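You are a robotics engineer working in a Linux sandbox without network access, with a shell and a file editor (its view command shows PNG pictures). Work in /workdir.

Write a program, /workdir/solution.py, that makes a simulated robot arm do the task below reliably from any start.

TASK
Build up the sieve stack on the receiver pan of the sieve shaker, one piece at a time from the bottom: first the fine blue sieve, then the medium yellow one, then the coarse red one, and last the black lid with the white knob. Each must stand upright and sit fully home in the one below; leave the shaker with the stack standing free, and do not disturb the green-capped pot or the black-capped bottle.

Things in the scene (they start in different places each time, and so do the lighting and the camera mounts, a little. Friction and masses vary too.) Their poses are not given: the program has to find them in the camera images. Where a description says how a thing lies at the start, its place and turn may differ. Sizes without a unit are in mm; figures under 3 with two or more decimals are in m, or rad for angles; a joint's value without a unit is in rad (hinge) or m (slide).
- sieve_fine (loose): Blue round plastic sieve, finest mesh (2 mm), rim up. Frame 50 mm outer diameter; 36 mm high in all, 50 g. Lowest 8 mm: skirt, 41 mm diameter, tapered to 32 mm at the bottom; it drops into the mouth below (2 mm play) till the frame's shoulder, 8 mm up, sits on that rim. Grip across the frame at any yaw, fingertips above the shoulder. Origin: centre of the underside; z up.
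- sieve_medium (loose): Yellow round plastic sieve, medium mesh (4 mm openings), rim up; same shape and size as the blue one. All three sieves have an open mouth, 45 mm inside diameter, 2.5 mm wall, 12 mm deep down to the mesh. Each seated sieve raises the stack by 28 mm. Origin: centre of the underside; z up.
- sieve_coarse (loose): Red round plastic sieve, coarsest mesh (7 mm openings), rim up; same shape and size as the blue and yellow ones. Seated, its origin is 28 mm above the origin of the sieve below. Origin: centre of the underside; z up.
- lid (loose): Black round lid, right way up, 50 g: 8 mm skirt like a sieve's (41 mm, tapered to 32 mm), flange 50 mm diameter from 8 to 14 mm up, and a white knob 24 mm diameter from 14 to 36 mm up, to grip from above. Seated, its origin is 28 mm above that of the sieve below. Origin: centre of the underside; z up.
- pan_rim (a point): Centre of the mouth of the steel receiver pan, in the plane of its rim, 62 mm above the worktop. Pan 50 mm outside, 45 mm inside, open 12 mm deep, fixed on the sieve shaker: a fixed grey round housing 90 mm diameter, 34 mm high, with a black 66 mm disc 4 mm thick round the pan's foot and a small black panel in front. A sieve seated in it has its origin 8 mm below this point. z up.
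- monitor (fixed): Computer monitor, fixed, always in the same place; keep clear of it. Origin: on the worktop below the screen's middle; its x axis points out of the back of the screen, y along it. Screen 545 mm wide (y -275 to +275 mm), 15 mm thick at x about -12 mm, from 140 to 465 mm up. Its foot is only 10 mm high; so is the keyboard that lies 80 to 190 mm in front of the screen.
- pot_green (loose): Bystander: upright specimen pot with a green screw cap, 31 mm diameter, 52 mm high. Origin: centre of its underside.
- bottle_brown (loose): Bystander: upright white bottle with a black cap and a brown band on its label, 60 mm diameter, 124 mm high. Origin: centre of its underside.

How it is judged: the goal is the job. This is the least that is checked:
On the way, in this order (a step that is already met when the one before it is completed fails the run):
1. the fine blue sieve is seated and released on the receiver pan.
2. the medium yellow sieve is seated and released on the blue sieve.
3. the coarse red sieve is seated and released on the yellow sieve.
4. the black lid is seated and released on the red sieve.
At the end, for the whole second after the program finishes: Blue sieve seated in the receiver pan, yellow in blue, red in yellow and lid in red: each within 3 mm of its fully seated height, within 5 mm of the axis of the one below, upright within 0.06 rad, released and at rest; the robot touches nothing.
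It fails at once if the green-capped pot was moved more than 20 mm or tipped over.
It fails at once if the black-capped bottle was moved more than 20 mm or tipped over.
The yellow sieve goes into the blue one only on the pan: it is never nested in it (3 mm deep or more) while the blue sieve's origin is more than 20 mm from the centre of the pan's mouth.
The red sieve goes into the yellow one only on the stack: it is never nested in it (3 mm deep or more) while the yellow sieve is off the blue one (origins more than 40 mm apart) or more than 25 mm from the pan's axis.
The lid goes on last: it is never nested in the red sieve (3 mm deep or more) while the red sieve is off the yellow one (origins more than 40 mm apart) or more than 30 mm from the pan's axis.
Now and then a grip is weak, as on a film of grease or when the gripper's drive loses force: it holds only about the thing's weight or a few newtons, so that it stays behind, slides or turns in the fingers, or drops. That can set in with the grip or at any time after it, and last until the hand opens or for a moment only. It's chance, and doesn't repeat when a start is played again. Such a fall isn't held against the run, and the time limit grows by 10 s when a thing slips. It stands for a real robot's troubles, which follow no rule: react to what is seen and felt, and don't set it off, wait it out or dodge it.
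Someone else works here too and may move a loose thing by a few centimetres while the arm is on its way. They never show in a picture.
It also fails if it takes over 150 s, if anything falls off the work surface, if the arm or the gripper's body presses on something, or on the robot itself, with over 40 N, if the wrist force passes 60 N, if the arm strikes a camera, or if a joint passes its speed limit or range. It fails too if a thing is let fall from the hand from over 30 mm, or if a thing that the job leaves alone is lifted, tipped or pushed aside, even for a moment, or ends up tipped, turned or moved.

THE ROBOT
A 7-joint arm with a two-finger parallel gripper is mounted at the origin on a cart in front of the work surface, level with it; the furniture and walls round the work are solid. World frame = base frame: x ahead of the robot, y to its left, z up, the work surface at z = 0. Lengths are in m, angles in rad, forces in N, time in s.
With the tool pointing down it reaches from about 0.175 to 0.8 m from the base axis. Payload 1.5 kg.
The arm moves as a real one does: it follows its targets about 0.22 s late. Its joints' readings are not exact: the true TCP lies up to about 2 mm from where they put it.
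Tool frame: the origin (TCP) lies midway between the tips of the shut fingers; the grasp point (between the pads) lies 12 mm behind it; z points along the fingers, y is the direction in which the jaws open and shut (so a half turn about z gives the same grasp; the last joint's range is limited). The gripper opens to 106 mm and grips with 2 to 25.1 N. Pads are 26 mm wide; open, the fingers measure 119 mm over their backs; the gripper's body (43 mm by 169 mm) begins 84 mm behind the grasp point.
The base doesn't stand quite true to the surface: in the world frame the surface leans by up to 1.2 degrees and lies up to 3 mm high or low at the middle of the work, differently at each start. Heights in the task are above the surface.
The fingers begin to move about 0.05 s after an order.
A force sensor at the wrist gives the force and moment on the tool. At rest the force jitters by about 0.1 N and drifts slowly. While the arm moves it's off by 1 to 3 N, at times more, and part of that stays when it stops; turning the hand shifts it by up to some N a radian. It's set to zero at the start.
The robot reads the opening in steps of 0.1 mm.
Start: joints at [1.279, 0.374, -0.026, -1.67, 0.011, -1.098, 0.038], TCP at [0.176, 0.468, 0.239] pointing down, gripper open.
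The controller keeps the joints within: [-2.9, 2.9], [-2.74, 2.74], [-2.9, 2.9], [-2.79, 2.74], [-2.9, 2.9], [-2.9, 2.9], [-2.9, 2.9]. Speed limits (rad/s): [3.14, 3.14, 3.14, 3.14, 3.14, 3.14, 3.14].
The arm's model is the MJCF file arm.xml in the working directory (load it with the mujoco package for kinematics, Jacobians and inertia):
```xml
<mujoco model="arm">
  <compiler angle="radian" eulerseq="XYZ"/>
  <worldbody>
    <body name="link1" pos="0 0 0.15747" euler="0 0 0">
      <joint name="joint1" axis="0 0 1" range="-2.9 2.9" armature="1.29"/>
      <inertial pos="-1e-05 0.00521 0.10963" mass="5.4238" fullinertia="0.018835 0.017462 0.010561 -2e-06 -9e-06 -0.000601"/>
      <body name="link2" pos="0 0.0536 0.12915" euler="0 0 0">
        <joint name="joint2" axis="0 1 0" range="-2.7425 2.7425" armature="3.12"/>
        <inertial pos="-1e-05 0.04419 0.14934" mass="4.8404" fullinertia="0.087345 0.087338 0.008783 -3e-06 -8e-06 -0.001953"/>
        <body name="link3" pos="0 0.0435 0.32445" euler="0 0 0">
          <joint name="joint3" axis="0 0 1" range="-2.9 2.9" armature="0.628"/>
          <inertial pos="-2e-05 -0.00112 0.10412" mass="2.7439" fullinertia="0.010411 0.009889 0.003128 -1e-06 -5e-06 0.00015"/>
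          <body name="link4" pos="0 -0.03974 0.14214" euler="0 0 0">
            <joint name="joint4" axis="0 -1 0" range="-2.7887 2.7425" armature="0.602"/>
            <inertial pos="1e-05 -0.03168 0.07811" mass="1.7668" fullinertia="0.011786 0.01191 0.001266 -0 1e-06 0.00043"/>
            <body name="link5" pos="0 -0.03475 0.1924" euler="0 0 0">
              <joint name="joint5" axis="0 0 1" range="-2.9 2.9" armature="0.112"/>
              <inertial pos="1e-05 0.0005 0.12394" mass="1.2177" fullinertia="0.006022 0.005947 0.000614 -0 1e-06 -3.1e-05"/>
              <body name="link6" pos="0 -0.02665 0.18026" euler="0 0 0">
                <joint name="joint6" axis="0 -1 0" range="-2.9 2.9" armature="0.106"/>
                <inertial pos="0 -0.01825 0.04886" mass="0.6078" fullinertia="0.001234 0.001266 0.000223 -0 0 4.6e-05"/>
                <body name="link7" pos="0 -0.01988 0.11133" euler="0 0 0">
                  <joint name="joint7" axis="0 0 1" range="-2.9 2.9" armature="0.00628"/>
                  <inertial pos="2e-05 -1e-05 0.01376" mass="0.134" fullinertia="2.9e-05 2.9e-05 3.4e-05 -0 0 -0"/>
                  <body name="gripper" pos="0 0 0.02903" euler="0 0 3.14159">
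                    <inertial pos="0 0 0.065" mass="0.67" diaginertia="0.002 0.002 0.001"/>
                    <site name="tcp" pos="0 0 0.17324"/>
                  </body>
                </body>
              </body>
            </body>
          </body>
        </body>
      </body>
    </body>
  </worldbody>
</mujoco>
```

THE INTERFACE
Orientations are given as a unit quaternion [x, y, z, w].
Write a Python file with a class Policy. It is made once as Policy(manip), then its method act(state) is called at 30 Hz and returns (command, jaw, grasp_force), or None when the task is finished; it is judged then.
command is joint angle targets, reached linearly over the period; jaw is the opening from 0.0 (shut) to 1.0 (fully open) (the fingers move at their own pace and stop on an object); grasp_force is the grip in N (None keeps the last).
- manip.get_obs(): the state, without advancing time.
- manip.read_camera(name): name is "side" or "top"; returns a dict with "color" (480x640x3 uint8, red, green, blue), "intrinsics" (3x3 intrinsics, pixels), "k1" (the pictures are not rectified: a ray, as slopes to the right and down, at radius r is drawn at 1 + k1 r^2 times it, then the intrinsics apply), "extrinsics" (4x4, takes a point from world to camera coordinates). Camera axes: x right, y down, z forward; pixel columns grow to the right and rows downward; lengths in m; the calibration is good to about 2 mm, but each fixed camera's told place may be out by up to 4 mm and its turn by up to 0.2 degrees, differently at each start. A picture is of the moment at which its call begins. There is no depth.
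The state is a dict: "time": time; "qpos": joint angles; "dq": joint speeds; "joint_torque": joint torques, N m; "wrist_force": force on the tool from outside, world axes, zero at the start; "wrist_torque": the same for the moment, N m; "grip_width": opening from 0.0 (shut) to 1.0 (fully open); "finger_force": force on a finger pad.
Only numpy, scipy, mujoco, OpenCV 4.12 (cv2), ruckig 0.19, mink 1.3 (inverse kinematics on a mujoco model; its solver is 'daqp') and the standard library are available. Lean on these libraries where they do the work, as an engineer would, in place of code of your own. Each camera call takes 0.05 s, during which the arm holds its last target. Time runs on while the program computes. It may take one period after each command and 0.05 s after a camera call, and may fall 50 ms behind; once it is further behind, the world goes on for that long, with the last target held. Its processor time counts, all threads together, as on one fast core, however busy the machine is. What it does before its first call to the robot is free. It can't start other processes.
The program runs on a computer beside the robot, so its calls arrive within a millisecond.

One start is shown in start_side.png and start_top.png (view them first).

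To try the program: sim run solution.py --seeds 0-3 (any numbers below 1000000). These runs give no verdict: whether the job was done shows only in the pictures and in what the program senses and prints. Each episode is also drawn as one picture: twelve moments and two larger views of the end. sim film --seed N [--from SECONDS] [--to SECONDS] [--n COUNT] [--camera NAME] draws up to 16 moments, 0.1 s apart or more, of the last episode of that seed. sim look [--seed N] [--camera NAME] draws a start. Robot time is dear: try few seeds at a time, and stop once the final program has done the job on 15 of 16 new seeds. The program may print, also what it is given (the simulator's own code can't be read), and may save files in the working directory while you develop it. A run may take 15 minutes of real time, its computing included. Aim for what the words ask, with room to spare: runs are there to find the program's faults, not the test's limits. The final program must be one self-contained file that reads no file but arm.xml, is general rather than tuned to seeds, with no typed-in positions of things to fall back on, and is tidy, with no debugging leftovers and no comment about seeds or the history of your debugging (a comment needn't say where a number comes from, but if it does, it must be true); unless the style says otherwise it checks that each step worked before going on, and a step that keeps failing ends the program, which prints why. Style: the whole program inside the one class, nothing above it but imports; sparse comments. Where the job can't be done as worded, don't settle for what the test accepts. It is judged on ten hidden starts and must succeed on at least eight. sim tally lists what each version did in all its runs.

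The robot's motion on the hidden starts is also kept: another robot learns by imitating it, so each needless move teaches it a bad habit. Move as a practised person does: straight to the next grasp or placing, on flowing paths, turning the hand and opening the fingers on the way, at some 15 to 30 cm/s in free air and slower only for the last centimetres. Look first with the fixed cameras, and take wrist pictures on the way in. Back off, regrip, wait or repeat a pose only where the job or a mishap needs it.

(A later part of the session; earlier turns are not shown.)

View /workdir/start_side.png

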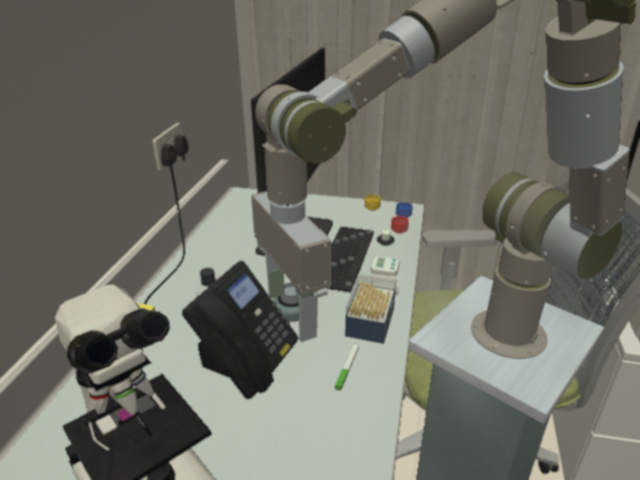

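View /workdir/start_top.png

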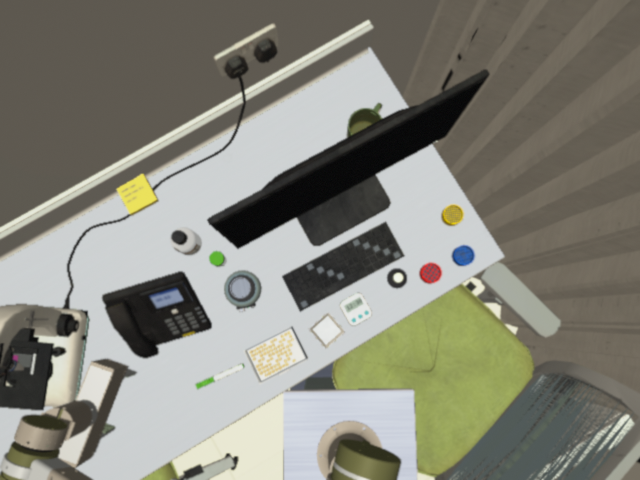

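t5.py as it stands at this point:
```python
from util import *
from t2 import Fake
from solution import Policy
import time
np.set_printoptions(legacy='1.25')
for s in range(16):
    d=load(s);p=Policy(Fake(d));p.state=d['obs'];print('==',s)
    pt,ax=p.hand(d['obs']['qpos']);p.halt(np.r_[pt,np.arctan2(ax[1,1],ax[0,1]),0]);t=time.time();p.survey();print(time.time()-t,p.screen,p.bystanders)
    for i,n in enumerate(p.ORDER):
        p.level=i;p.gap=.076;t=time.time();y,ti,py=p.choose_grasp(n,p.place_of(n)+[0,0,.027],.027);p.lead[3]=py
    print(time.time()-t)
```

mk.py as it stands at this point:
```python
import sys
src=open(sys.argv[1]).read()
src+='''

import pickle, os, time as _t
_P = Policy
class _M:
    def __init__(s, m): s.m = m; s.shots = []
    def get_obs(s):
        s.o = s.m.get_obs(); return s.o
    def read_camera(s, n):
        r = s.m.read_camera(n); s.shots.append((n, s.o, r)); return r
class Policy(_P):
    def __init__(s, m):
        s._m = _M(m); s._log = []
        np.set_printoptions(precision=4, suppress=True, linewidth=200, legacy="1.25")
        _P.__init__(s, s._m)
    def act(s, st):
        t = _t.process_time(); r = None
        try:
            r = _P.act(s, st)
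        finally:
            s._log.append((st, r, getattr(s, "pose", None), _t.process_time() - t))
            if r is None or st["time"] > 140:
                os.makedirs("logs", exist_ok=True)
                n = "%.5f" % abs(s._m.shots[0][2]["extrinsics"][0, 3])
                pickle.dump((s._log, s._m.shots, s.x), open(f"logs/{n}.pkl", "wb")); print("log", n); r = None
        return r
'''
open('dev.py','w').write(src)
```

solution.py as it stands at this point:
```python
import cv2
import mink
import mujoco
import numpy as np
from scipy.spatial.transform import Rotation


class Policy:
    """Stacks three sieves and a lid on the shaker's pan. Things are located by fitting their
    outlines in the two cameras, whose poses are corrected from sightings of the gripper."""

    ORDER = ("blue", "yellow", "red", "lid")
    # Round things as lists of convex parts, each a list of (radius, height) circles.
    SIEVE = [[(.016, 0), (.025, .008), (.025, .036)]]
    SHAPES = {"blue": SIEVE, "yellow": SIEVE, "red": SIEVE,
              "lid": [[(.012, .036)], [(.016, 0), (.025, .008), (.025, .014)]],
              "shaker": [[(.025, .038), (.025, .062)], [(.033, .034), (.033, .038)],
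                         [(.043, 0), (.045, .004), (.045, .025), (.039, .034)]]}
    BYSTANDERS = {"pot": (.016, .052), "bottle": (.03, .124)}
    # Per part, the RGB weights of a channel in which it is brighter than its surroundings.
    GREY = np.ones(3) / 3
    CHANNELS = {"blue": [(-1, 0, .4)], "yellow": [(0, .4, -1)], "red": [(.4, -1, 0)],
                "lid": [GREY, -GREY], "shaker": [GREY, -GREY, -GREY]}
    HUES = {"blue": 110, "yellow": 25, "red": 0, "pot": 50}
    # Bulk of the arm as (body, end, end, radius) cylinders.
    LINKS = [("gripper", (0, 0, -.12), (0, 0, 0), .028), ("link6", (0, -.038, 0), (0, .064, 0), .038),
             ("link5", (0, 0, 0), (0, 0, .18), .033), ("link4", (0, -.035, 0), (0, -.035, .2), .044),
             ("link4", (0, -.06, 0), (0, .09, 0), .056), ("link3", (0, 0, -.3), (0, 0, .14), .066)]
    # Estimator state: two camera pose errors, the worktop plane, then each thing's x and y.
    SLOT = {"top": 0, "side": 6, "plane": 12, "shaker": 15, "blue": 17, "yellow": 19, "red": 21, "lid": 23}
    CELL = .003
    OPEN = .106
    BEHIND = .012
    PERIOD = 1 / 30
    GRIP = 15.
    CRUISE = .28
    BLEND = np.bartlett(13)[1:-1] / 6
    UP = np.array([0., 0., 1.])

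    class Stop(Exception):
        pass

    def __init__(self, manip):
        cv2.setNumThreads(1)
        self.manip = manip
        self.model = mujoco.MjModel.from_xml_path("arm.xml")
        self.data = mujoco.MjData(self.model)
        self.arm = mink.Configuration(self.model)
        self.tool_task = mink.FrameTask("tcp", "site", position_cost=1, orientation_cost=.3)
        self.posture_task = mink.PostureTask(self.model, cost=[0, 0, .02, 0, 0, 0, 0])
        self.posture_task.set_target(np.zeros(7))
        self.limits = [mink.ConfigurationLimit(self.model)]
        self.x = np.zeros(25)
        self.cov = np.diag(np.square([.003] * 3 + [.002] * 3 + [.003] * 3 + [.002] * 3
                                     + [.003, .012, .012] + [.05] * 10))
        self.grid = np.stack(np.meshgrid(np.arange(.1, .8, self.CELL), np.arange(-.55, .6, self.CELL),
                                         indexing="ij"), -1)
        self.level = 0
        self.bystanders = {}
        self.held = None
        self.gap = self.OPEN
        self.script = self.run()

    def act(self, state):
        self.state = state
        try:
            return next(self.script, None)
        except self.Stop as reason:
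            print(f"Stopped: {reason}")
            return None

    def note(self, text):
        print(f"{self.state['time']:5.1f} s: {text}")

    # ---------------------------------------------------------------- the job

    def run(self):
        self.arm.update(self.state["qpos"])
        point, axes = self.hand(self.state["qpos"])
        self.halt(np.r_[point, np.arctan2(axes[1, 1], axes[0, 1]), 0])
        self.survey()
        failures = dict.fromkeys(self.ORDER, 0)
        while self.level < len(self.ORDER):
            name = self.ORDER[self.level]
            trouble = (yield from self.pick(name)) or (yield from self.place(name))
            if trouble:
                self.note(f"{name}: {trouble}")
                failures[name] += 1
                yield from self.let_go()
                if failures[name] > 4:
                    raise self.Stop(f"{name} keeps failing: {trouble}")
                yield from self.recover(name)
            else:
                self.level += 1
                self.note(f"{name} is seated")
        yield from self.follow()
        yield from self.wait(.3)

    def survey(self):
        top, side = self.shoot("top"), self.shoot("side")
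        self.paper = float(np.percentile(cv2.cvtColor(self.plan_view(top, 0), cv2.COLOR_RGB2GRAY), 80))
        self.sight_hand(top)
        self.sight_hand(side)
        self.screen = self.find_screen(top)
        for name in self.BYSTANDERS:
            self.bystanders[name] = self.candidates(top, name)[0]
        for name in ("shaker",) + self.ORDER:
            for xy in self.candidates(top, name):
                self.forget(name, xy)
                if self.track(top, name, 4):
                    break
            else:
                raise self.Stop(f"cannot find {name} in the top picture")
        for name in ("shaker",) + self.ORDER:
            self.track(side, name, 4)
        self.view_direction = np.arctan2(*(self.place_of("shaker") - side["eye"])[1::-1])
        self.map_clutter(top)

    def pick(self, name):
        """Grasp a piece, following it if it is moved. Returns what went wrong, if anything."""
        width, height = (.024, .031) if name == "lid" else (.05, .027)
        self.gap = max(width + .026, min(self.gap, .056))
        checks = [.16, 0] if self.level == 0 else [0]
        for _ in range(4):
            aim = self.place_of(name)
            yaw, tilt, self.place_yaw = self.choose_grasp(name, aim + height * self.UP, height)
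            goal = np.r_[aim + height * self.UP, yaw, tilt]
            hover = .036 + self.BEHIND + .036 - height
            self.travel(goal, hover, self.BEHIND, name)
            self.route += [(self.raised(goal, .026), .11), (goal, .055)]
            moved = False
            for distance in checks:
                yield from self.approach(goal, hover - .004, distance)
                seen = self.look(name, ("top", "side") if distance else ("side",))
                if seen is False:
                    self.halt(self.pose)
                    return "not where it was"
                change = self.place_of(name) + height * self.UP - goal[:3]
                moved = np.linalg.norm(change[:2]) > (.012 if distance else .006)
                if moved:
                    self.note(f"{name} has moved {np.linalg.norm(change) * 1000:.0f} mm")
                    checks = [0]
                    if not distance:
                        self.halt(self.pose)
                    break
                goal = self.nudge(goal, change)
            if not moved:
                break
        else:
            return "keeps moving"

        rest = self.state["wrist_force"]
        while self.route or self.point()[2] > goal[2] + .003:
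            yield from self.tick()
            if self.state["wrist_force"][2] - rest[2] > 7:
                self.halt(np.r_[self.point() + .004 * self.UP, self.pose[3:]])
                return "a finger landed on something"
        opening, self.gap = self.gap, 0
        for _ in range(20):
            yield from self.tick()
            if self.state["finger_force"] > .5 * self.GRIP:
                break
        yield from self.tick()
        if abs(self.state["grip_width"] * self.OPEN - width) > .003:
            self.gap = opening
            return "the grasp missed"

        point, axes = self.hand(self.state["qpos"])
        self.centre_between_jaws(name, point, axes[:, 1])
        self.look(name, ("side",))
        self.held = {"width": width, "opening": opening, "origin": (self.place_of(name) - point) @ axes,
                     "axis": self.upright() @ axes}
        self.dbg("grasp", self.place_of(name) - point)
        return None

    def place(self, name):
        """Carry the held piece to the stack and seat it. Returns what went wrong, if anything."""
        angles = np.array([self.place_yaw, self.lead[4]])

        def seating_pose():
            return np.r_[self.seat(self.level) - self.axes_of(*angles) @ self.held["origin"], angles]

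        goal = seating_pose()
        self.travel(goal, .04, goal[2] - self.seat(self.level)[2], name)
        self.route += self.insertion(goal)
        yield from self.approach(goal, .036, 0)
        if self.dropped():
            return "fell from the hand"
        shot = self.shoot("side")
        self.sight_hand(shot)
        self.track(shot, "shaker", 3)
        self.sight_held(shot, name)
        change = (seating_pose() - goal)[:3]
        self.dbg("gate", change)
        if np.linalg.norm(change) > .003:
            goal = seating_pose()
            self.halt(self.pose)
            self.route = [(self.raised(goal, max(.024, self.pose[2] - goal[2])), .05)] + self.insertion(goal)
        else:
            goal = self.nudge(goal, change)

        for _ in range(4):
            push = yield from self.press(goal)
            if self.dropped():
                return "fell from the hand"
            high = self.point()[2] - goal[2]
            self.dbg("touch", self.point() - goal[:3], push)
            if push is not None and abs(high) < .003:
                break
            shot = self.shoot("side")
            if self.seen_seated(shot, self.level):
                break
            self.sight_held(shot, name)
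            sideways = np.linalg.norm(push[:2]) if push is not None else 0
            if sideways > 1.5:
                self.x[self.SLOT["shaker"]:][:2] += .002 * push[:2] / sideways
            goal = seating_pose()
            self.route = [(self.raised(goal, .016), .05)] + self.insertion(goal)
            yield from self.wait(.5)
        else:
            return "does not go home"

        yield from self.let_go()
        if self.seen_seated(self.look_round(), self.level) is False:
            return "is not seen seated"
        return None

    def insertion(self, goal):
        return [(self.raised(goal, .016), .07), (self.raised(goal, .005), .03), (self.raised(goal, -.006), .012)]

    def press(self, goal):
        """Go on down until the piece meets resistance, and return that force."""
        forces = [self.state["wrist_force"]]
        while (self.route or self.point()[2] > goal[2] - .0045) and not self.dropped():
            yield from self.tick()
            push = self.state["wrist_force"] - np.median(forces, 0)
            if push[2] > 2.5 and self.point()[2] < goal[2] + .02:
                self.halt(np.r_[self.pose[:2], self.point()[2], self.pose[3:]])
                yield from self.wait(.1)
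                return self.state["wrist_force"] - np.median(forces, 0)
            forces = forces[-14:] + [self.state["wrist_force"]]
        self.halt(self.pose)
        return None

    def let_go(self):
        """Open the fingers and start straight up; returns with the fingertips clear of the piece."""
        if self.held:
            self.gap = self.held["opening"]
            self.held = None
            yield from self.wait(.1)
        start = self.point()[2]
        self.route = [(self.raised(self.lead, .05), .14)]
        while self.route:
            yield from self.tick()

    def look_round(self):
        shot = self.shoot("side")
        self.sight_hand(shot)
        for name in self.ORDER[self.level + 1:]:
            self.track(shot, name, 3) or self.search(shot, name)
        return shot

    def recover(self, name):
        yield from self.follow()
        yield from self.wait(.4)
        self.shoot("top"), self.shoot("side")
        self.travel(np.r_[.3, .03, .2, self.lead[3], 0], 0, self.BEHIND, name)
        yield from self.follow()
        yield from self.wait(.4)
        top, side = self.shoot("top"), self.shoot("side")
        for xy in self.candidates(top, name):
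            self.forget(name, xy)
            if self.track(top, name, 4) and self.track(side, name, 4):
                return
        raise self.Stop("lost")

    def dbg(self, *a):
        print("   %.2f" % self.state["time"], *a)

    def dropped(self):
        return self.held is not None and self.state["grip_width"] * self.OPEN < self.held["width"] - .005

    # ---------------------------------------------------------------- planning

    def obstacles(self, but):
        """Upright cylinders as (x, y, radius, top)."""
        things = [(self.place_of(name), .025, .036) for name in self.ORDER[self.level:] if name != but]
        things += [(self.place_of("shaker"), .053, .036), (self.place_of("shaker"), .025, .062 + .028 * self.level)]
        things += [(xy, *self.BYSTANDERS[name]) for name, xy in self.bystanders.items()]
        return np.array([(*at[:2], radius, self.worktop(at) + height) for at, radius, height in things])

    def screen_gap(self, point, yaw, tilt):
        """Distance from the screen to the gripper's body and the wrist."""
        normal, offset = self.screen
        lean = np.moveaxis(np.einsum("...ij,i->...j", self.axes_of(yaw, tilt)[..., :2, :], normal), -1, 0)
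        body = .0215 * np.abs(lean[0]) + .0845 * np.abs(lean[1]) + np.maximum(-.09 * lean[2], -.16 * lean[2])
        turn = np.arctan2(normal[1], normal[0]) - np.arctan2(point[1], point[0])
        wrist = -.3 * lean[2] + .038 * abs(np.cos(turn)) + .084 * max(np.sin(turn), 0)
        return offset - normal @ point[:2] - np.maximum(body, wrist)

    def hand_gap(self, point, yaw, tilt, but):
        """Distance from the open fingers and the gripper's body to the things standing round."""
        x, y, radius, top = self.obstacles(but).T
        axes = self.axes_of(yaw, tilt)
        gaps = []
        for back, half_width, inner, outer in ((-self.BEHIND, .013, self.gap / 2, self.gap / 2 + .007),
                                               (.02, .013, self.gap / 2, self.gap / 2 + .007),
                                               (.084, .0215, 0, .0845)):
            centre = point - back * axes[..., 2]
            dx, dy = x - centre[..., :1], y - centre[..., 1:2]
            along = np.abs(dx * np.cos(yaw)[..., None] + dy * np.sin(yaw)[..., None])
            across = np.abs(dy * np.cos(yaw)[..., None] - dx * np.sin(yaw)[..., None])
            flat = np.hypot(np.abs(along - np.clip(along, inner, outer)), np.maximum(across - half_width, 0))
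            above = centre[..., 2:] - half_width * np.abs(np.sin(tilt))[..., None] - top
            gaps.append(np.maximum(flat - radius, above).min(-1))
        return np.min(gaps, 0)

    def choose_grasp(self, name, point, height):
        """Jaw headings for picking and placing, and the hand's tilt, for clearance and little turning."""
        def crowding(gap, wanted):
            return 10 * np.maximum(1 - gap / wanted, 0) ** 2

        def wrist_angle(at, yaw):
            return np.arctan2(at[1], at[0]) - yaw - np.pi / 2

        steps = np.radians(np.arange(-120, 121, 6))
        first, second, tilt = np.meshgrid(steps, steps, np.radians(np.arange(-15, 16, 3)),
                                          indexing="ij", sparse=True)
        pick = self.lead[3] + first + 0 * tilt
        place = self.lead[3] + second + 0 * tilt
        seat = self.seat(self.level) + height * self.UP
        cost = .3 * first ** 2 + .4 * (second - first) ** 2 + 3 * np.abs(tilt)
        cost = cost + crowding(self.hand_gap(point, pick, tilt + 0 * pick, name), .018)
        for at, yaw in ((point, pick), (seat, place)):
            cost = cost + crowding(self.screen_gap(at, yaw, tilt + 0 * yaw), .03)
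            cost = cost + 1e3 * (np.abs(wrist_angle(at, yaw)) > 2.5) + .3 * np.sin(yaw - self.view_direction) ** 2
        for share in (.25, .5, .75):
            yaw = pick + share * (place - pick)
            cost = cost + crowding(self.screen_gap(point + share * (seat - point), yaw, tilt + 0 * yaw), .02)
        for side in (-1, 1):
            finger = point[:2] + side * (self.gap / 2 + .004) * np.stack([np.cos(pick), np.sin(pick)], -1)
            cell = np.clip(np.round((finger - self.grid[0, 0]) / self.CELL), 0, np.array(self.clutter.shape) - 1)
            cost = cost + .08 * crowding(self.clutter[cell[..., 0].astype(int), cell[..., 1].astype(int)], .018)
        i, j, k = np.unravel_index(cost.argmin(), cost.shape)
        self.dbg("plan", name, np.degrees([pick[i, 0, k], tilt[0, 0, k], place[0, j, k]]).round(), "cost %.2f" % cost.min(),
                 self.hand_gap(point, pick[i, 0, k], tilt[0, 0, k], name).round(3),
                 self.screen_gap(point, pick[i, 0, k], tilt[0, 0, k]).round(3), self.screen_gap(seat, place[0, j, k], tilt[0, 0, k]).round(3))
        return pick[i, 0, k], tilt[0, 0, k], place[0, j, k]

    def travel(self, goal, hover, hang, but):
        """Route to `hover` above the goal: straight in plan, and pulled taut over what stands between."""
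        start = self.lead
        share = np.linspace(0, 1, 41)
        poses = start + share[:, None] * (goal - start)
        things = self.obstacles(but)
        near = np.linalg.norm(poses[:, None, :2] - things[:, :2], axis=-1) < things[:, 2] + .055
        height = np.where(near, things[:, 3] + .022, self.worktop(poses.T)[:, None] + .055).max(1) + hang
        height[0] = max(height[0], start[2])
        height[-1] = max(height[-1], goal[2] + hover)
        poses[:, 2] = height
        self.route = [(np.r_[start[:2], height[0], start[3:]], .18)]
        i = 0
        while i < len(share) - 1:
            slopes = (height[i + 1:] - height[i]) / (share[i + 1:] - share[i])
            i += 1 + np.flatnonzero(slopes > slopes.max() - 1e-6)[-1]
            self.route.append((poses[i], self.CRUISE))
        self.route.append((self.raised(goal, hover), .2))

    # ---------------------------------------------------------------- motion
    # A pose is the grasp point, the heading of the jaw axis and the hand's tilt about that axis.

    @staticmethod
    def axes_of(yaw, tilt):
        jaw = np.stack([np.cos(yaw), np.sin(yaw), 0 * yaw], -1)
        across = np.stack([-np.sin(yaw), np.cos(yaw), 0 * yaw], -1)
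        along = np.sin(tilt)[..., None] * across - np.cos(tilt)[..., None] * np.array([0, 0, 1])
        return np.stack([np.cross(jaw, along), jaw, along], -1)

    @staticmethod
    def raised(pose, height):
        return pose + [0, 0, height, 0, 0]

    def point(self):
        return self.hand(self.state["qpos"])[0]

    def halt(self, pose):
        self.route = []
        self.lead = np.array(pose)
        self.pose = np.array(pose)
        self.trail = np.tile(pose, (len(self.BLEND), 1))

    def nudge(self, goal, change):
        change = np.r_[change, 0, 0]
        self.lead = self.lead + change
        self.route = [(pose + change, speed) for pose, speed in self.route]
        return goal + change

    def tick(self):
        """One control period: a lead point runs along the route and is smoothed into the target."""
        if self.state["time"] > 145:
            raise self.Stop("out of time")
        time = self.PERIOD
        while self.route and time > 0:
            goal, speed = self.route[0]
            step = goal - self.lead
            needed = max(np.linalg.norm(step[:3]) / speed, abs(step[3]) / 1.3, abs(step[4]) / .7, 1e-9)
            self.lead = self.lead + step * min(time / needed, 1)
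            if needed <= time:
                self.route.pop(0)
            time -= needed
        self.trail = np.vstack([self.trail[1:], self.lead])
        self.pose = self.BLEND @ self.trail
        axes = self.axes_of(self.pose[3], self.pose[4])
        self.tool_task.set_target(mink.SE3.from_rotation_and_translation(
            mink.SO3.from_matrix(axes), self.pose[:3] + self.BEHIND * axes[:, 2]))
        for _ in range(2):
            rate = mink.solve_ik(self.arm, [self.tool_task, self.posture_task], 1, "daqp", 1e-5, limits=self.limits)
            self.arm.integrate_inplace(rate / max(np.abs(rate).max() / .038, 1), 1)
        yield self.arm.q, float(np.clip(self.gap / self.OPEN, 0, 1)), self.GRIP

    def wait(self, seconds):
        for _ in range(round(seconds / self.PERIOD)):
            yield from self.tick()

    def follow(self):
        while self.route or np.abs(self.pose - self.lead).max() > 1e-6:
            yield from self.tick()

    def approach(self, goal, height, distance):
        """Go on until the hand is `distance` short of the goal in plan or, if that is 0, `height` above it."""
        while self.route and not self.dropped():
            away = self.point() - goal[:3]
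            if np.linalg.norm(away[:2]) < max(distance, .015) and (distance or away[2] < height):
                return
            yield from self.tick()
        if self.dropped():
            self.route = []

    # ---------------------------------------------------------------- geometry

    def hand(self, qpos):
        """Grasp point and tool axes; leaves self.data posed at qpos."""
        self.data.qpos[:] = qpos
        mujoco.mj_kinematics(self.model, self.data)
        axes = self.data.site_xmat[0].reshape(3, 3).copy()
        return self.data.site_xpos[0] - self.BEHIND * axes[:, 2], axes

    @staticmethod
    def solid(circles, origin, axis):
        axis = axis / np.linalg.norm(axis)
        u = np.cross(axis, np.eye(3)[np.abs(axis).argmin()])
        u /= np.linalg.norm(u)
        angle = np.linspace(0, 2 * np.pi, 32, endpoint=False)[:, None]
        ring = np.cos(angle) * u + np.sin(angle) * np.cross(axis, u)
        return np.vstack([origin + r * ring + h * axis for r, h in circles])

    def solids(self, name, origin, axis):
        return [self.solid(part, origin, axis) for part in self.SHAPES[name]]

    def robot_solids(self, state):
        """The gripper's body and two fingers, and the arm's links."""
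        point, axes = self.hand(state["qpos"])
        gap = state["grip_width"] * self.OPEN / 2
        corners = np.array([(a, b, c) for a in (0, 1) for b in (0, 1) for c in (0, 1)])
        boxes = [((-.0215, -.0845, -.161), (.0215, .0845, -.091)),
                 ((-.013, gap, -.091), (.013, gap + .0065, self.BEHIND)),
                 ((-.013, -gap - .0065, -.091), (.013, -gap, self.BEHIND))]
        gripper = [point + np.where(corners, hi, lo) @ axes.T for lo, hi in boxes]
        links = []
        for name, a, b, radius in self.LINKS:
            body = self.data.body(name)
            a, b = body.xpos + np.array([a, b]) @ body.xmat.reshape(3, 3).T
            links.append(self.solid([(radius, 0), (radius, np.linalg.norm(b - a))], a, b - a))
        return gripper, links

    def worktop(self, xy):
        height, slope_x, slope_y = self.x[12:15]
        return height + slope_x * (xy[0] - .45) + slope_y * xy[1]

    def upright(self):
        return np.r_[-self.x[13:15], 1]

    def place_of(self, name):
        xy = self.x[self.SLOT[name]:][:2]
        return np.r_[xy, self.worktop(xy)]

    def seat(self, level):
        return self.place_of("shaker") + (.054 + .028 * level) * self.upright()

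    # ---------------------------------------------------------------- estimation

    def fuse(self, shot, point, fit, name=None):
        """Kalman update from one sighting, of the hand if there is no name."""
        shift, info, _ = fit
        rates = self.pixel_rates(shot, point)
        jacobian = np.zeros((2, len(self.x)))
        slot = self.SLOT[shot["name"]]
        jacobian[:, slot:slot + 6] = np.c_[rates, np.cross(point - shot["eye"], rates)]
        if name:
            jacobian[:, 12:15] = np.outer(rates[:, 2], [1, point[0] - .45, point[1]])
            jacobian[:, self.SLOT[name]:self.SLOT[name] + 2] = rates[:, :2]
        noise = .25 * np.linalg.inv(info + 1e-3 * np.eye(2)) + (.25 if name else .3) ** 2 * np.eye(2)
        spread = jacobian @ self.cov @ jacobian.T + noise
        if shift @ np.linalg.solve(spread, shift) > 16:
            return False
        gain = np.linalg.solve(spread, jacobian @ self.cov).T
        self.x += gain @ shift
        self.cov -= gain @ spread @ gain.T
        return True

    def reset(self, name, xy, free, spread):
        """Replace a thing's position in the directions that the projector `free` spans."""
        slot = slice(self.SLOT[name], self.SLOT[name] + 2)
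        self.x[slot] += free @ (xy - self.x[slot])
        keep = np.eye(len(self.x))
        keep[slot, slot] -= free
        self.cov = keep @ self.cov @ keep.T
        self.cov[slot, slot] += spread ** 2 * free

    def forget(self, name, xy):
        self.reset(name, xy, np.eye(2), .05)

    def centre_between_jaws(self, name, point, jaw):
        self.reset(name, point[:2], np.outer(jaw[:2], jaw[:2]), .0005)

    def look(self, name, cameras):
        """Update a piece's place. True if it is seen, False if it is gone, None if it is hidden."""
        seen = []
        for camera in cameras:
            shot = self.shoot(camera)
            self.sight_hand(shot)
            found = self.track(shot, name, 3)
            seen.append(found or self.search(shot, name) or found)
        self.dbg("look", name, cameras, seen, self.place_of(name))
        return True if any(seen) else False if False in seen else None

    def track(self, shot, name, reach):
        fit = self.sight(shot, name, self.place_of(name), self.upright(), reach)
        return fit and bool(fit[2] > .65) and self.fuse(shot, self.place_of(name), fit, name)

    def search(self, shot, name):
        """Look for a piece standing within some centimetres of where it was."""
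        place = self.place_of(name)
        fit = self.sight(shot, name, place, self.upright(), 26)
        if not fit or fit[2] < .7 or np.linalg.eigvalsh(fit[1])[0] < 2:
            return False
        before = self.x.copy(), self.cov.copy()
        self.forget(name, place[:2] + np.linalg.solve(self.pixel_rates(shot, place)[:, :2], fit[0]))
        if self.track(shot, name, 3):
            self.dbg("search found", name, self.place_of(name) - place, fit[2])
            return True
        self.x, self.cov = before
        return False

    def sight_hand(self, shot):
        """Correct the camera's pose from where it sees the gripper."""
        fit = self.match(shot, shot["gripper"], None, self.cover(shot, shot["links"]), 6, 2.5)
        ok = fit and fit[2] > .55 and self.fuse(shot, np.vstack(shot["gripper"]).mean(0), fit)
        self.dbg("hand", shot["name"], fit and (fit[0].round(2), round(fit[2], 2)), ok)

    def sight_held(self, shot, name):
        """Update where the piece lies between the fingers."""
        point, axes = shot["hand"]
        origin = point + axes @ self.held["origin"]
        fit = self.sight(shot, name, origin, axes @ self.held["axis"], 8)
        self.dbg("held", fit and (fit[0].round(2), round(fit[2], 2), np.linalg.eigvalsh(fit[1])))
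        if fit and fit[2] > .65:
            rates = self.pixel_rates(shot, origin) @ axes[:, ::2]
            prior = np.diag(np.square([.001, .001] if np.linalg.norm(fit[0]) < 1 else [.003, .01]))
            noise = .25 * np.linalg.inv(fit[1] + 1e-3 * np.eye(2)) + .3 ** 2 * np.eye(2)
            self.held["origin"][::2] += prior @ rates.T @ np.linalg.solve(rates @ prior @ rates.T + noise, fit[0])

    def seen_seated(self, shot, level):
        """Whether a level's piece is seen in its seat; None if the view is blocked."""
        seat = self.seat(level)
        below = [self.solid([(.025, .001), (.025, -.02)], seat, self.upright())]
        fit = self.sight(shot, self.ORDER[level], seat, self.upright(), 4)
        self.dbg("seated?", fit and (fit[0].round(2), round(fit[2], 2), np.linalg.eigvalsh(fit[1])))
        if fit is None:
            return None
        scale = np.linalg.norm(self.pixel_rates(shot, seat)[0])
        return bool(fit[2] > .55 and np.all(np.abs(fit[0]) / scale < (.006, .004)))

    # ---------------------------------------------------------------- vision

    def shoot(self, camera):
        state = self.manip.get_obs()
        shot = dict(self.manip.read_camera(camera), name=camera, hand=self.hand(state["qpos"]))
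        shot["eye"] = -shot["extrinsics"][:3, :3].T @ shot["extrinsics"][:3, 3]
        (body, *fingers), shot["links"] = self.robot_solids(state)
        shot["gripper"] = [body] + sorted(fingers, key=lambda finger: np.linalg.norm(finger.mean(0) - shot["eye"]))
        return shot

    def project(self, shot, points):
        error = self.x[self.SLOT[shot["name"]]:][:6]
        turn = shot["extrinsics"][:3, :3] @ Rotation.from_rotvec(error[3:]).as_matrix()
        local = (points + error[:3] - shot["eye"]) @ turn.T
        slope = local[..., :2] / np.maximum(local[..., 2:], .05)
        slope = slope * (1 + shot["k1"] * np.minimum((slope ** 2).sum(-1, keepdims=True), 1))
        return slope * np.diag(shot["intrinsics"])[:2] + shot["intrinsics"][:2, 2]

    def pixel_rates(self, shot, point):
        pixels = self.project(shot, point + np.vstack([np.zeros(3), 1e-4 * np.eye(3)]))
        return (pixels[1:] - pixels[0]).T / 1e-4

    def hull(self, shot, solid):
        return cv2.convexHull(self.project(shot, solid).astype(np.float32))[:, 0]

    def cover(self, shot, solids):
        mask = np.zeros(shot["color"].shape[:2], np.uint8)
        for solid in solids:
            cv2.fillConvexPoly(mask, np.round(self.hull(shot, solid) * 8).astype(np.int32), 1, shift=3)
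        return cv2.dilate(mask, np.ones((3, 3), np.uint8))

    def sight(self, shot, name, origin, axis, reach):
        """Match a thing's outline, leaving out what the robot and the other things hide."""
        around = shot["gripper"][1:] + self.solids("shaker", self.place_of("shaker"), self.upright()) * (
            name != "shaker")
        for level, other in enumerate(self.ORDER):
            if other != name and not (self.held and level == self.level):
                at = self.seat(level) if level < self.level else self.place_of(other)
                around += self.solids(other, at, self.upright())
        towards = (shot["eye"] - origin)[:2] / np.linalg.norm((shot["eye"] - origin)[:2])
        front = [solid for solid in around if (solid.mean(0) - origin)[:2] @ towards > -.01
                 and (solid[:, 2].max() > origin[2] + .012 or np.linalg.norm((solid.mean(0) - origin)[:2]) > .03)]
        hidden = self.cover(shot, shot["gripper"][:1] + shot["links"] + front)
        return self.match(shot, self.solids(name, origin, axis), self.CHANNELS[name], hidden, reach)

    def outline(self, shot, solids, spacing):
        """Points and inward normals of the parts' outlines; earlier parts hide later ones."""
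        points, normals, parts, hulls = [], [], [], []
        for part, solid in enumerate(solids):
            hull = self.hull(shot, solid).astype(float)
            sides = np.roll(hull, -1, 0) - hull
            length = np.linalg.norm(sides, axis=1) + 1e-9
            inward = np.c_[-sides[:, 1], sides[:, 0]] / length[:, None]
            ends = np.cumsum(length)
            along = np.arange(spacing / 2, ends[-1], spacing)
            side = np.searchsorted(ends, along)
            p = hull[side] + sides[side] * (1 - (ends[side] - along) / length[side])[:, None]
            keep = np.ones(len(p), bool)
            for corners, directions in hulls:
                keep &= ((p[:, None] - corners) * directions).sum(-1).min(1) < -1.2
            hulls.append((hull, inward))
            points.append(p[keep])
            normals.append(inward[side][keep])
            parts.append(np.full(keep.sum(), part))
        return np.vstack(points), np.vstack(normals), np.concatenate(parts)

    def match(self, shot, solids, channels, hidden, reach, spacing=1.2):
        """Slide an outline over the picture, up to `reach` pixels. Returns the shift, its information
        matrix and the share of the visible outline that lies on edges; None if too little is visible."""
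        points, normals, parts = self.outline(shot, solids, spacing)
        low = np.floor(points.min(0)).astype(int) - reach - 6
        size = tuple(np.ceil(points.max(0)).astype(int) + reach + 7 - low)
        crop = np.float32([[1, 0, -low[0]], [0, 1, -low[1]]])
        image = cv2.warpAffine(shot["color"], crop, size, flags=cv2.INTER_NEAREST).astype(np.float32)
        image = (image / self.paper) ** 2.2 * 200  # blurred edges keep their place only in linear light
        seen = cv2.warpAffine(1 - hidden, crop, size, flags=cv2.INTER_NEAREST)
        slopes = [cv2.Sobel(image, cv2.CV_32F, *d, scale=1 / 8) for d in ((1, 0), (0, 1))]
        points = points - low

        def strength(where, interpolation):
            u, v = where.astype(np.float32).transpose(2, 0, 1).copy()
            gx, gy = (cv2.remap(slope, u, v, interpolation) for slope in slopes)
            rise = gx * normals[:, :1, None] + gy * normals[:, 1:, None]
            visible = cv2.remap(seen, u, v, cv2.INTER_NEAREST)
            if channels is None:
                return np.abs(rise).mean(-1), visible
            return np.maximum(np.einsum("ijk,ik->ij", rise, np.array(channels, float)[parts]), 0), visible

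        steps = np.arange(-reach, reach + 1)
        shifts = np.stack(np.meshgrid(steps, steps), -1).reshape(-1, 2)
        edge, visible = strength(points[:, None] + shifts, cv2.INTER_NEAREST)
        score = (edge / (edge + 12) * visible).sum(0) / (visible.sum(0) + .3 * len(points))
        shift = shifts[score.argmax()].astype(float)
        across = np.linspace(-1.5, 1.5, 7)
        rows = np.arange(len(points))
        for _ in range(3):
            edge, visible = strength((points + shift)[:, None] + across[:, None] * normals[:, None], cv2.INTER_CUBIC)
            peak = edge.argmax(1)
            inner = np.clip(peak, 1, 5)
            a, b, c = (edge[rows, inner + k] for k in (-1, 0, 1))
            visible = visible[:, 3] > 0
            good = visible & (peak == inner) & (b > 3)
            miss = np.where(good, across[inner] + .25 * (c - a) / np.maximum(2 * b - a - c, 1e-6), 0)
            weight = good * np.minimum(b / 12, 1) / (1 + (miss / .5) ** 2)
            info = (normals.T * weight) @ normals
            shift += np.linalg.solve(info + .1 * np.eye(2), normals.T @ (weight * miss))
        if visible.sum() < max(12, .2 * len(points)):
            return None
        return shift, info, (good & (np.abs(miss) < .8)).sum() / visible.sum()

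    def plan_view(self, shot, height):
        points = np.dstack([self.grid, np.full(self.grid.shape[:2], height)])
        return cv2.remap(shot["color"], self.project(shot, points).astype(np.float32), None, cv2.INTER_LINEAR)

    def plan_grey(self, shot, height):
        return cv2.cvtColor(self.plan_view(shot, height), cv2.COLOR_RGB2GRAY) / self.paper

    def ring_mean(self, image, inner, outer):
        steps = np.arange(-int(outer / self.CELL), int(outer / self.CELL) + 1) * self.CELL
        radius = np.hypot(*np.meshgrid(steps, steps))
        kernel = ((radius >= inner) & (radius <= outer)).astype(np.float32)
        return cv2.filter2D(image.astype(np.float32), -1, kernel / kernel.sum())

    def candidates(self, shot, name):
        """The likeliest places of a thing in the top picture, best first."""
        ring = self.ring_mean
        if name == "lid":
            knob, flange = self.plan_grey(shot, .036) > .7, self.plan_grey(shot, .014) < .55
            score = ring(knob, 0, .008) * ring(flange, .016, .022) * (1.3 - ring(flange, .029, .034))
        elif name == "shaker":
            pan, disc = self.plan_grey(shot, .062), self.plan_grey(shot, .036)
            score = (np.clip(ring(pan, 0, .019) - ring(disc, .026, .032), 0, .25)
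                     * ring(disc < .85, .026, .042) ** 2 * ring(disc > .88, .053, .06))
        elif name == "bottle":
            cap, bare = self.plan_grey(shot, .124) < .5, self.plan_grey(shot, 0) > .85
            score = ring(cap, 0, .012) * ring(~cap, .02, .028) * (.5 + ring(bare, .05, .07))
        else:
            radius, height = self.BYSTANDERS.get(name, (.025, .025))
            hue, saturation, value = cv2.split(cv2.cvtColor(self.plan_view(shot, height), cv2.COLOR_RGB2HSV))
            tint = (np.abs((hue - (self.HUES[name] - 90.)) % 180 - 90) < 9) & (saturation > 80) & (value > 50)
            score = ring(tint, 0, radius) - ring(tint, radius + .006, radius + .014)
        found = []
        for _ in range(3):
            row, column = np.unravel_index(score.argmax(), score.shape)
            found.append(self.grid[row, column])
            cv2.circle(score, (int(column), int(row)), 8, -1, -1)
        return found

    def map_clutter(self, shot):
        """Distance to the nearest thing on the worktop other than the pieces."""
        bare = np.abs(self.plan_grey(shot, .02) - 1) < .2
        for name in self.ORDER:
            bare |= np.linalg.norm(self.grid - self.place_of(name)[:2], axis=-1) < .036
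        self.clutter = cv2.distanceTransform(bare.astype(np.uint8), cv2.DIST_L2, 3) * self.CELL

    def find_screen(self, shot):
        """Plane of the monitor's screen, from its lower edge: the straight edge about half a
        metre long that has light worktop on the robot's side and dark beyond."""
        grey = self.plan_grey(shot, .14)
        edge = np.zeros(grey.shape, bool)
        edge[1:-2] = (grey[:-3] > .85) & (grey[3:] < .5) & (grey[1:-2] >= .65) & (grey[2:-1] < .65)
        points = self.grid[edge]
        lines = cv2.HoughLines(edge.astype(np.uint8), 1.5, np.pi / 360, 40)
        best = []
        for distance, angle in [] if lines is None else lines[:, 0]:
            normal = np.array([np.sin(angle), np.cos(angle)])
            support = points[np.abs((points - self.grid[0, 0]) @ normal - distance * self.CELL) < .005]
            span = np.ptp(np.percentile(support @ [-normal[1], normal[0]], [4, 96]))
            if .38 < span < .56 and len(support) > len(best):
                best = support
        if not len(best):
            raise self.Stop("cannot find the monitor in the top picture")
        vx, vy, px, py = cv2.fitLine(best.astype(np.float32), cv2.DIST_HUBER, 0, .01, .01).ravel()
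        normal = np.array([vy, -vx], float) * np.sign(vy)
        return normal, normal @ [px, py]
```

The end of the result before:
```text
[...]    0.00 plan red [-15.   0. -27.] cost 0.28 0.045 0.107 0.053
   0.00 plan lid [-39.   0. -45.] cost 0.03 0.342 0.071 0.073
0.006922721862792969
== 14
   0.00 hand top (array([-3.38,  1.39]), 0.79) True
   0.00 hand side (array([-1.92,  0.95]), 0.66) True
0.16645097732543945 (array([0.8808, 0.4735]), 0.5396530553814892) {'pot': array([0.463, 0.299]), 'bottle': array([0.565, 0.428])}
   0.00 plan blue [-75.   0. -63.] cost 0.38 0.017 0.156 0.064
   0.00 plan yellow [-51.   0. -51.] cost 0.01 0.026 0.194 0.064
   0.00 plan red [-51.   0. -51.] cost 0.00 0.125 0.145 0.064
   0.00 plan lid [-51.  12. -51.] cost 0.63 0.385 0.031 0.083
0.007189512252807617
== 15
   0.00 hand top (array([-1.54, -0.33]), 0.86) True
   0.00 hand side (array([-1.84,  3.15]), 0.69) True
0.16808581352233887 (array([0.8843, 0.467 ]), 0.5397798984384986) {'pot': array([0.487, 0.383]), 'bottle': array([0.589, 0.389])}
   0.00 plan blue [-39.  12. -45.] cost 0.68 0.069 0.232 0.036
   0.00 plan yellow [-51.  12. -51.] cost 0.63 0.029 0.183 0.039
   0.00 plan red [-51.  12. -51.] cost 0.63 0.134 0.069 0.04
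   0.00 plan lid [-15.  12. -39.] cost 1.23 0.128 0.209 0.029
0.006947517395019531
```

```bash
cd /workdir; python - <<'E'
s=open('solution.py').read()
a=s.index('    def find_screen')
s=s[:a]+'''    def find_screen(self, shot):
        """Plane of the monitor's screen, from its lower edge: the straight edge that has light
        worktop on the robot's side and half a metre of black beyond."""
        grey = self.plan_grey(shot, .14)
        edge = np.zeros(grey.shape, bool)
        edge[1:-2] = (grey[:-3] > .85) & (grey[3:] < .5) & (grey[1:-2] >= .65) & (grey[2:-1] < .65)
        cells = np.argwhere(edge)
        lines = cv2.HoughLines(edge.astype(np.uint8), 1.5, np.pi / 360, 40)
        along = np.arange(-450, 450)
        window = np.ones(int(.52 / self.CELL))
        best, darkest = None, .4
        for distance, angle in [] if lines is None else lines[:200, 0]:
            normal = np.array([np.sin(angle), np.cos(angle)])
            for _ in range(2):
                support = cells[np.abs(cells @ normal - distance) < 1.7].astype(np.float32)
                vx, vy, *through = cv2.fitLine(support, cv2.DIST_HUBER, 0, .01, .01).ravel()
                normal = np.array([vy, -vx], float) * np.copysign(1, vy)
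                distance = normal @ through
            beyond = (distance + np.array([3, 9, 15]))[:, None, None] * normal + along[:, None] * [vx, vy]
            shade = cv2.remap(grey, beyond[..., ::-1].astype(np.float32), None, cv2.INTER_NEAREST, borderValue=1)
            shade = np.convolve(shade.mean(0), window, "valid").min() / len(window) - 1e-3 * min(len(support), 100)
            if shade < darkest:
                best, darkest = (normal, distance * self.CELL + normal @ self.grid[0, 0]), shade
        if best is None:
            raise self.Stop("cannot find the monitor in the top picture")
        return best
'''
s=s.replace("cost + .08 * crowding","cost + .04 * crowding")
s=s.replace('''            goal = np.r_[aim + height * self.UP, yaw, tilt]
''','''            lift = (height + .013 * abs(np.sin(tilt))) * self.UP
            goal = np.r_[aim + lift, yaw, tilt]
''').replace("change = self.place_of(name) + height * self.UP - goal[:3]","change = self.place_of(name) + lift - goal[:3]")
open('solution.py','w').write(s)
E
python t5.py | grep pot | cut -c1-80; python mk.py solution.py; sim run dev.py --seeds 2-4
```

```text
0.16767311096191406 (array([0.8844, 0.4668]), 0.5391161578825909) {'pot': array(
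0.17094659805297852 (array([0.8837, 0.468 ]), 0.5415980670289146) {'pot': array(
0.163618803024292 (array([0.8843, 0.4669]), 0.5396777852627392) {'pot': array([0
0.1606462001800537 (array([0.8818, 0.4716]), 0.5369843724420993) {'pot': array([
0.1648387908935547 (array([0.8848, 0.4659]), 0.5407594206035137) {'pot': array([
0.16672158241271973 (array([0.8857, 0.4642]), 0.5386543519785865) {'pot': array(
0.16224908828735352 (array([0.8822, 0.4709]), 0.5432284498763633) {'pot': array(
0.1703803539276123 (array([0.8825, 0.4704]), 0.5398297836689308) {'pot': array([
0.16681408882141113 (array([0.8832, 0.469 ]), 0.540929689497375) {'pot': array([
0.17491769790649414 (array([0.8833, 0.4689]), 0.5419171720677496) {'pot': array(
0.1675577163696289 (array([0.8847, 0.4661]), 0.5416209022445592) {'pot': array([
0.17122793197631836 (array([0.8824, 0.4705]), 0.5381127944950439) {'pot': array(
0.16828584671020508 (array([0.8829, 0.4695]), 0.538554015658528) {'pot': array([
0.1692965030670166 (array([0.8834, 0.4685]), 0.5427756826742993) {'pot': array([
0.16697192192077637 (array([0.8807, 0.4738]), 0.5395642365735476) {'pot': array(
0.16468381881713867 (array([0.8837, 0.468 ]), 0.5395019055709767) {'pot': array(
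seed 2: ran (29.29 s, 0.16 s of it while the program computed)
  peaks (forces smoothed over 0.04 s; joint_speed as a share of its limit): {'wrist_N': 6.38, 'joint_speed': 0.4}; upsets: ['sieve_fine was moved 19 mm at 2.8 s']
  printed:
       0.00 hand top (array([-1.64, -1.7 ]), 0.82) True
       0.00 hand side (array([-4.08,  2.29]), 0.74) True
       0.00 plan blue [-39.   3. -45.] cost 0.21 0.024 0.178 0.033
       2.83 hand top (array([ 0.26, -1.27]), 1.0) True
       2.83 search found blue [ 0.0168 -0.0087 -0.    ] 1.0
       2.83 hand side (array([0.09, 0.22]), 0.77) True
       2.83 look blue ('top', 'side') [True, True] [ 0.4625 -0.2456 -0.0036]
      2.8 s: blue has moved 16 mm
       2.83 plan blue [-91.   3. -73.] cost 0.62 0.02 0.168 0.035
       4.03 hand side (array([ 0.27, -0.34]), 0.72) True
       4.03 look blue ('side',) [True] [ 0.4628 -0.2456 -0.004 ]
       5.11 hand side (array([-0.43,  0.59]), 0.69) True
       5.11 look blue ('side',) [True] [ 0.4623 -0.2458 -0.0031]
       5.11 grasp [-0.0007 -0.0001 -0.0273]
       6.42 hand side (array([ 0.14, -0.04]), 0.73) True
       6.42 held (array([-0.27, -0.06]), 1.0, array([10.6334, 12.8279]))
       6.42 gate [-0.0003 -0.      0.    ]
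       7.78 touch [ 0.0006 -0.0004 -0.0005] [-1.507   1.001   6.5747]
       8.24 hand side (array([-0.12,  0.16]), 0.63) True
       8.24 seated? (array([-0.  ,  0.01]), 0.82, array([7.0342, 9.7758]))
      8.2 s: blue is seated
       8.24 plan yellow [-61.   3. -55.] cost 0.18 0.089 0.173 0.035
       9.53 hand side (array([-0.84,  5.55]), 0.59) False
       9.53 look yellow ('side',) [True] [ 0.4027 -0.1291 -0.0018]
       10.54 hand side (array([-0.14,  1.53]), 0.72) True
       10.54 look yellow ('side',) [True] [ 0.4027 -0.1293 -0.0011]
       10.54 grasp [-0.0001 -0.0001 -0.0275]
       12.12 hand side (array([0.02, 1.74]), 0.6) True
       12.12 held (array([-0.1 , -0.13]), 1.0, array([ 9.451 , 19.5387]))
       12.12 gate [-0.0002  0.0001  0.0005]
       13.51 touch [ 0.0003 -0.0001 -0.0012] [-1.6689  1.0358  6.4946]
       13.97 hand side (array([0.17, 0.55]), 0.77) True
       13.97 seated? (array([-0.07,  0.05]), 1.0, array([ 4.2689, 17.2854]))
     14.0 s: yellow is seated
       13.97 plan red [-55.   3. -55.] cost 0.16 0.085 0.088 0.036
       16.32 hand side (array([-0.21, -0.72]), 0.87) True
       16.32 look red ('side',) [True] [0.3526 0.2425 0.0034]
       17.34 hand side (array([-0.04,  0.33]), 0.69) True
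       17.34 look red ('side',) [True] [0.3526 0.2426 0.0034]
       17.34 grasp [-0.0002 -0.     -0.0282]
       19.99 hand side (array([ 0.36, -0.68]), 0.84) True
       19.99 held (array([ 0.33, -0.32]), 1.0, array([11.7509, 19.7712]))
       19.99 gate [ 0.0005  0.0003 -0.0007]
       21.38 touch [ 0.0003 -0.0002 -0.0012] [-1.3476  1.0902  6.0145]
       21.84 hand side (array([0.22, 0.1 ]), 0.88) True
       21.84 seated? (array([0.14, 0.1 ]), 1.0, array([ 5.5106, 15.0042]))
     21.8 s: red is seated
       21.84 plan lid [-55.   3. -55.] cost 0.16 0.048 0.141 0.036
       23.02 hand side (array([ 0.24, -0.09]), 0.61) True
       23.02 look lid ('side',) [True] [ 0.5198 -0.2931 -0.0021]
       24.01 hand side (array([-0.08,  0.25]), 0.73) True
       24.01 look lid ('side',) [True] [ 0.52   -0.2933 -0.0022]
       24.01 grasp [ 0.0001  0.0001 -0.0323]
       25.46 hand side (array([0.55, 0.4 ]), 0.59) True
       25.46 held (array([-0.  , -0.07]), 1.0, array([ 6.9142, 12.2519]))
       25.46 gate [ 0.0001  0.0001 -0.0001]
       26.84 touch [ 0.0004 -0.0002 -0.0006] [-1.3524  0.378   6.2958]
       27.31 hand side (array([ 0.12, -0.42]), 0.89) True
       27.31 seated? (array([-0.34, -0.92]), 0.77, array([5.3727, 7.4574]))
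     27.3 s: lid is seated
    log 0.08063
seed 3: ran (34.03 s, 0.16 s of it while the program computed)
  peaks (forces smoothed over 0.04 s; joint_speed as a share of its limit): {'wrist_N': 9.19, 'joint_speed': 0.28}; upsets: ['sieve_fine was moved 25 mm at 2.8 s']
  printed:
       0.00 hand top (array([ 0.71, -0.01]), 0.84) True
       0.00 hand side (array([-1.43, -0.55]), 0.68) True
       0.00 plan blue [-63.   0. -57.] cost 0.61 0.017 0.131 0.076
       3.19 hand top (array([ 0.67, -1.67]), 0.72) True
       3.19 search found blue [-0.0119  0.0218 -0.0002] 1.0
       3.19 hand side (array([ 0.88, -1.05]), 0.85) True
       3.19 look blue ('top', 'side') [True, True] [ 0.5125 -0.2945 -0.0018]
      3.2 s: blue has moved 28 mm
       3.19 plan blue [-66.   0. -60.] cost 0.07 0.018 0.133 0.077
       3.83 hand side (array([ 0.43, -0.18]), 0.79) True
       3.83 look blue ('side',) [True] [ 0.5128 -0.2943 -0.002 ]
       4.88 hand side (array([0.16, 1.27]), 0.62) True
       4.88 look blue ('side',) [True] [ 0.5131 -0.2945 -0.0008]
       4.88 grasp [ 0.0001  0.0001 -0.0264]
       7.69 hand side (array([-0.33,  3.66]), 0.58) False
       7.69 held (array([-0.54, -0.08]), 0.92, array([ 4.0102, 21.7262]))
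       7.69 gate [-0.0007 -0.0006  0.0007]
       8.88 touch [0.0004 0.0002 0.0004] [-1.9528 -0.3294  9.7844]
       9.34 hand side (array([0.03, 0.46]), 0.61) True
       9.34 seated? (array([-0.38,  0.1 ]), 1.0, array([ 6.5119, 21.0321]))
      9.3 s: blue is seated
       9.34 plan yellow [-48.   0. -48.] cost 0.01 0.075 0.171 0.074
       11.22 hand side (array([0.16, 0.06]), 0.78) True
       11.22 look yellow ('side',) [True] [ 0.3962 -0.1518 -0.0017]
       12.28 hand side (array([0.1 , 1.59]), 0.7) True
       12.28 look yellow ('side',) [True] [ 0.3964 -0.1518 -0.0007]
       12.28 grasp [-0.0001 -0.0001 -0.0265]
       14.46 hand side (array([-0.27,  1.04]), 0.64) True
       14.46 held (array([-0.52,  0.5 ]), 1.0, array([11.2041, 22.979 ]))
       14.46 gate [-0.0005 -0.0006  0.0012]
       15.74 touch [ 0.0003  0.0002 -0.0001] [-1.7434 -0.4691 10.1137]
       16.21 hand side (array([ 0.06, -0.2 ]), 0.68) True
       16.21 seated? (array([0.02, 0.22]), 0.97, array([ 6.3898, 22.7501]))
     16.2 s: yellow is seated
       16.21 plan red [-48.   6. -48.] cost 0.32 0.119 0.034 0.083
       18.59 hand side (array([ 0.19, -0.97]), 0.77) True
       18.59 look red ('side',) [True] [ 0.6221 -0.2183  0.0018]
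       19.64 hand side (array([-0.02,  2.4 ]), 0.67) False
       19.64 look red ('side',) [True] [ 0.6223 -0.2185  0.0019]
       19.64 grasp [-0.0001 -0.0001 -0.029 ]
       22.43 hand side (array([-0.65,  3.09]), 0.65) False
       22.43 held (array([-0.67,  0.56]), 0.98, array([18.0202, 23.9387]))
       22.43 gate [-0.0007 -0.0007  0.0009]
       23.64 touch [ 0.0007  0.0002 -0.0003] [-2.3532 -0.9416  9.4997]
       24.11 hand side (array([ 0.  , -0.83]), 0.69) True
       24.11 seated? (array([-0.63,  0.33]), 0.95, array([ 7.8844, 23.5256]))
     24.1 s: red is seated
       24.11 plan lid [-48.   0. -48.] cost 0.00 0.405 0.184 0.075
       26.52 hand side (array([ 0.15, -0.68]), 0.74) True
       26.52 look lid ('side',) [True] [ 0.4516 -0.2901 -0.0009]
       27.57 hand side (array([0.28, 0.04]), 0.74) True
       27.57 look lid ('side',) [True] [ 0.4518 -0.2902 -0.001 ]
       27.57 grasp [-0.0001 -0.     -0.0316]
       30.32 hand side (array([0.19, 0.08]), 0.8) True
       30.32 held (array([-1.05,  3.34]), 0.3, array([2.8499, 3.6798]))
       30.32 gate [0. 0. 0.]
       31.57 touch [0.0005 0.0002 0.0001] [-1.5284 -0.4539  8.2815]
       32.04 hand side (array([-0.1, -0.5]), 0.76) True
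       32.04 seated? (array([-1.27, -0.18]), 0.78, array([4.8238, 9.9514]))
     32.0 s: lid is seated
    log 0.07372
seed 4: ran (29.37 s, 0.15 s of it while the program computed)
  peaks (forces smoothed over 0.04 s; joint_speed as a share of its limit): {'wrist_N': 4.96, 'joint_speed': 0.3}
  printed:
       0.00 hand top (array([-2.48,  0.43]), 0.81) True
       0.00 hand side (array([-0.78,  0.2 ]), 0.6) True
       0.00 plan blue [-45.   6. -51.] cost 0.38 0.03 0.137 0.03
       2.88 hand top (array([-0.21, -0.08]), 0.8) True
       2.88 hand side (array([0.07, 0.83]), 0.69) True
       2.88 look blue ('top', 'side') [True, True] [ 0.5105 -0.2312  0.005 ]
       3.58 hand side (array([0.16, 0.28]), 0.75) True
       3.58 look blue ('side',) [True] [ 0.5106 -0.231   0.0054]
       4.63 hand side (array([0.05, 1.69]), 0.64) True
       4.63 look blue ('side',) [True] [ 0.5109 -0.2311  0.007 ]
       4.63 grasp [ 0.      0.0001 -0.0274]
       5.85 hand side (array([-0.12,  0.32]), 0.79) True
       5.85 held (array([0.12, 0.13]), 1.0, array([11.8769, 17.45  ]))
       5.85 gate [0.     0.0001 0.0006]
       7.23 touch [ 0.0003 -0.0002 -0.0015] [-0.8855  0.5954  3.9376]
       7.70 hand side (array([ 0.06, -0.79]), 0.81) True
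       7.70 seated? (array([-0.22,  0.57]), 1.0, array([ 8.7249, 17.501 ]))
      7.7 s: blue is seated
       7.70 plan yellow [-51.   6. -51.] cost 0.32 0.072 0.21 0.03
       8.88 hand side (array([ 0.05, -0.3 ]), 0.81) True
       8.88 look yellow ('side',) [True] [ 0.4697 -0.3137  0.007 ]
       9.90 hand side (array([-0.18,  1.03]), 0.7) True
       9.90 look yellow ('side',) [True] [ 0.4698 -0.3139  0.0076]
       9.90 grasp [-0.0001 -0.0001 -0.0284]
       11.35 hand side (array([-0.18,  0.77]), 0.78) True
       11.35 held (array([-0.02, -0.02]), 1.0, array([11.5693, 17.9456]))
       11.35 gate [-0.      0.      0.0002]
       12.97 touch [ 0.0002 -0.0001 -0.0048] None
       12.97 seated? (array([-0.09,  0.09]), 1.0, array([ 5.646 , 15.9066]))
       13.48 hand side (array([ 0.08, -0.67]), 0.77) True
       13.48 seated? (array([0. , 0.1]), 1.0, array([ 4.1879, 17.0108]))
     13.5 s: yellow is seated
       13.48 plan red [-51.   6. -51.] cost 0.32 0.131 0.085 0.03
       15.73 hand side (array([ 0.21, -0.01]), 0.65) True
       15.73 look red ('side',) [True] [0.3761 0.2017 0.0058]
       16.75 hand side (array([-0.14,  1.  ]), 0.65) True
       16.75 look red ('side',) [True] [0.3761 0.2016 0.0063]
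       16.75 grasp [-0.0002 -0.0001 -0.0284]
       19.27 hand side (array([ 0.06, -0.16]), 0.79) True
       19.27 held (array([-0.03, -0.03]), 1.0, array([11.87  , 17.7923]))
       19.27 gate [ 0.     -0.     -0.0001]
       20.75 touch [ 0.0003 -0.0002 -0.0021] [-1.4092  0.8041  5.2358]
       21.22 hand side (array([ 0.03, -0.66]), 0.77) True
       21.22 seated? (array([0.13, 0.35]), 1.0, array([ 8.6457, 17.9197]))
     21.2 s: red is seated
       21.22 plan lid [-51.   6. -51.] cost 0.32 0.126 0.225 0.029
       22.70 hand side (array([-0.06, -0.39]), 0.91) True
       22.70 look lid ('side',) [True] [ 0.3839 -0.1774  0.0073]
       23.68 hand side (array([-0.23,  0.01]), 0.73) True
       23.68 look lid ('side',) [True] [ 0.3841 -0.1777  0.0074]
       23.68 grasp [-0.     -0.0001 -0.0327]
       25.43 hand side (array([0.12, 0.88]), 0.71) True
       25.43 held (array([ 0.16, -0.07]), 1.0, array([ 7.0454, 12.1203]))
       25.43 gate [0.0002 0.0002 0.    ]
       26.92 touch [ 0.0004 -0.0002 -0.002 ] [-1.0852  0.8507  5.2191]
       27.38 hand side (array([0.09, 0.38]), 0.7) True
       27.38 seated? (array([-0.1 , -0.15]), 0.75, array([4.5542, 5.1938]))
     27.4 s: lid is seated
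    log 0.07428
seed 2 drawn, picture: /workdir/pics/film_23_2.png
seed 3 drawn, picture: /workdir/pics/film_23_3.png
seed 4 drawn, picture: /workdir/pics/film_23_4.png
3 run
```

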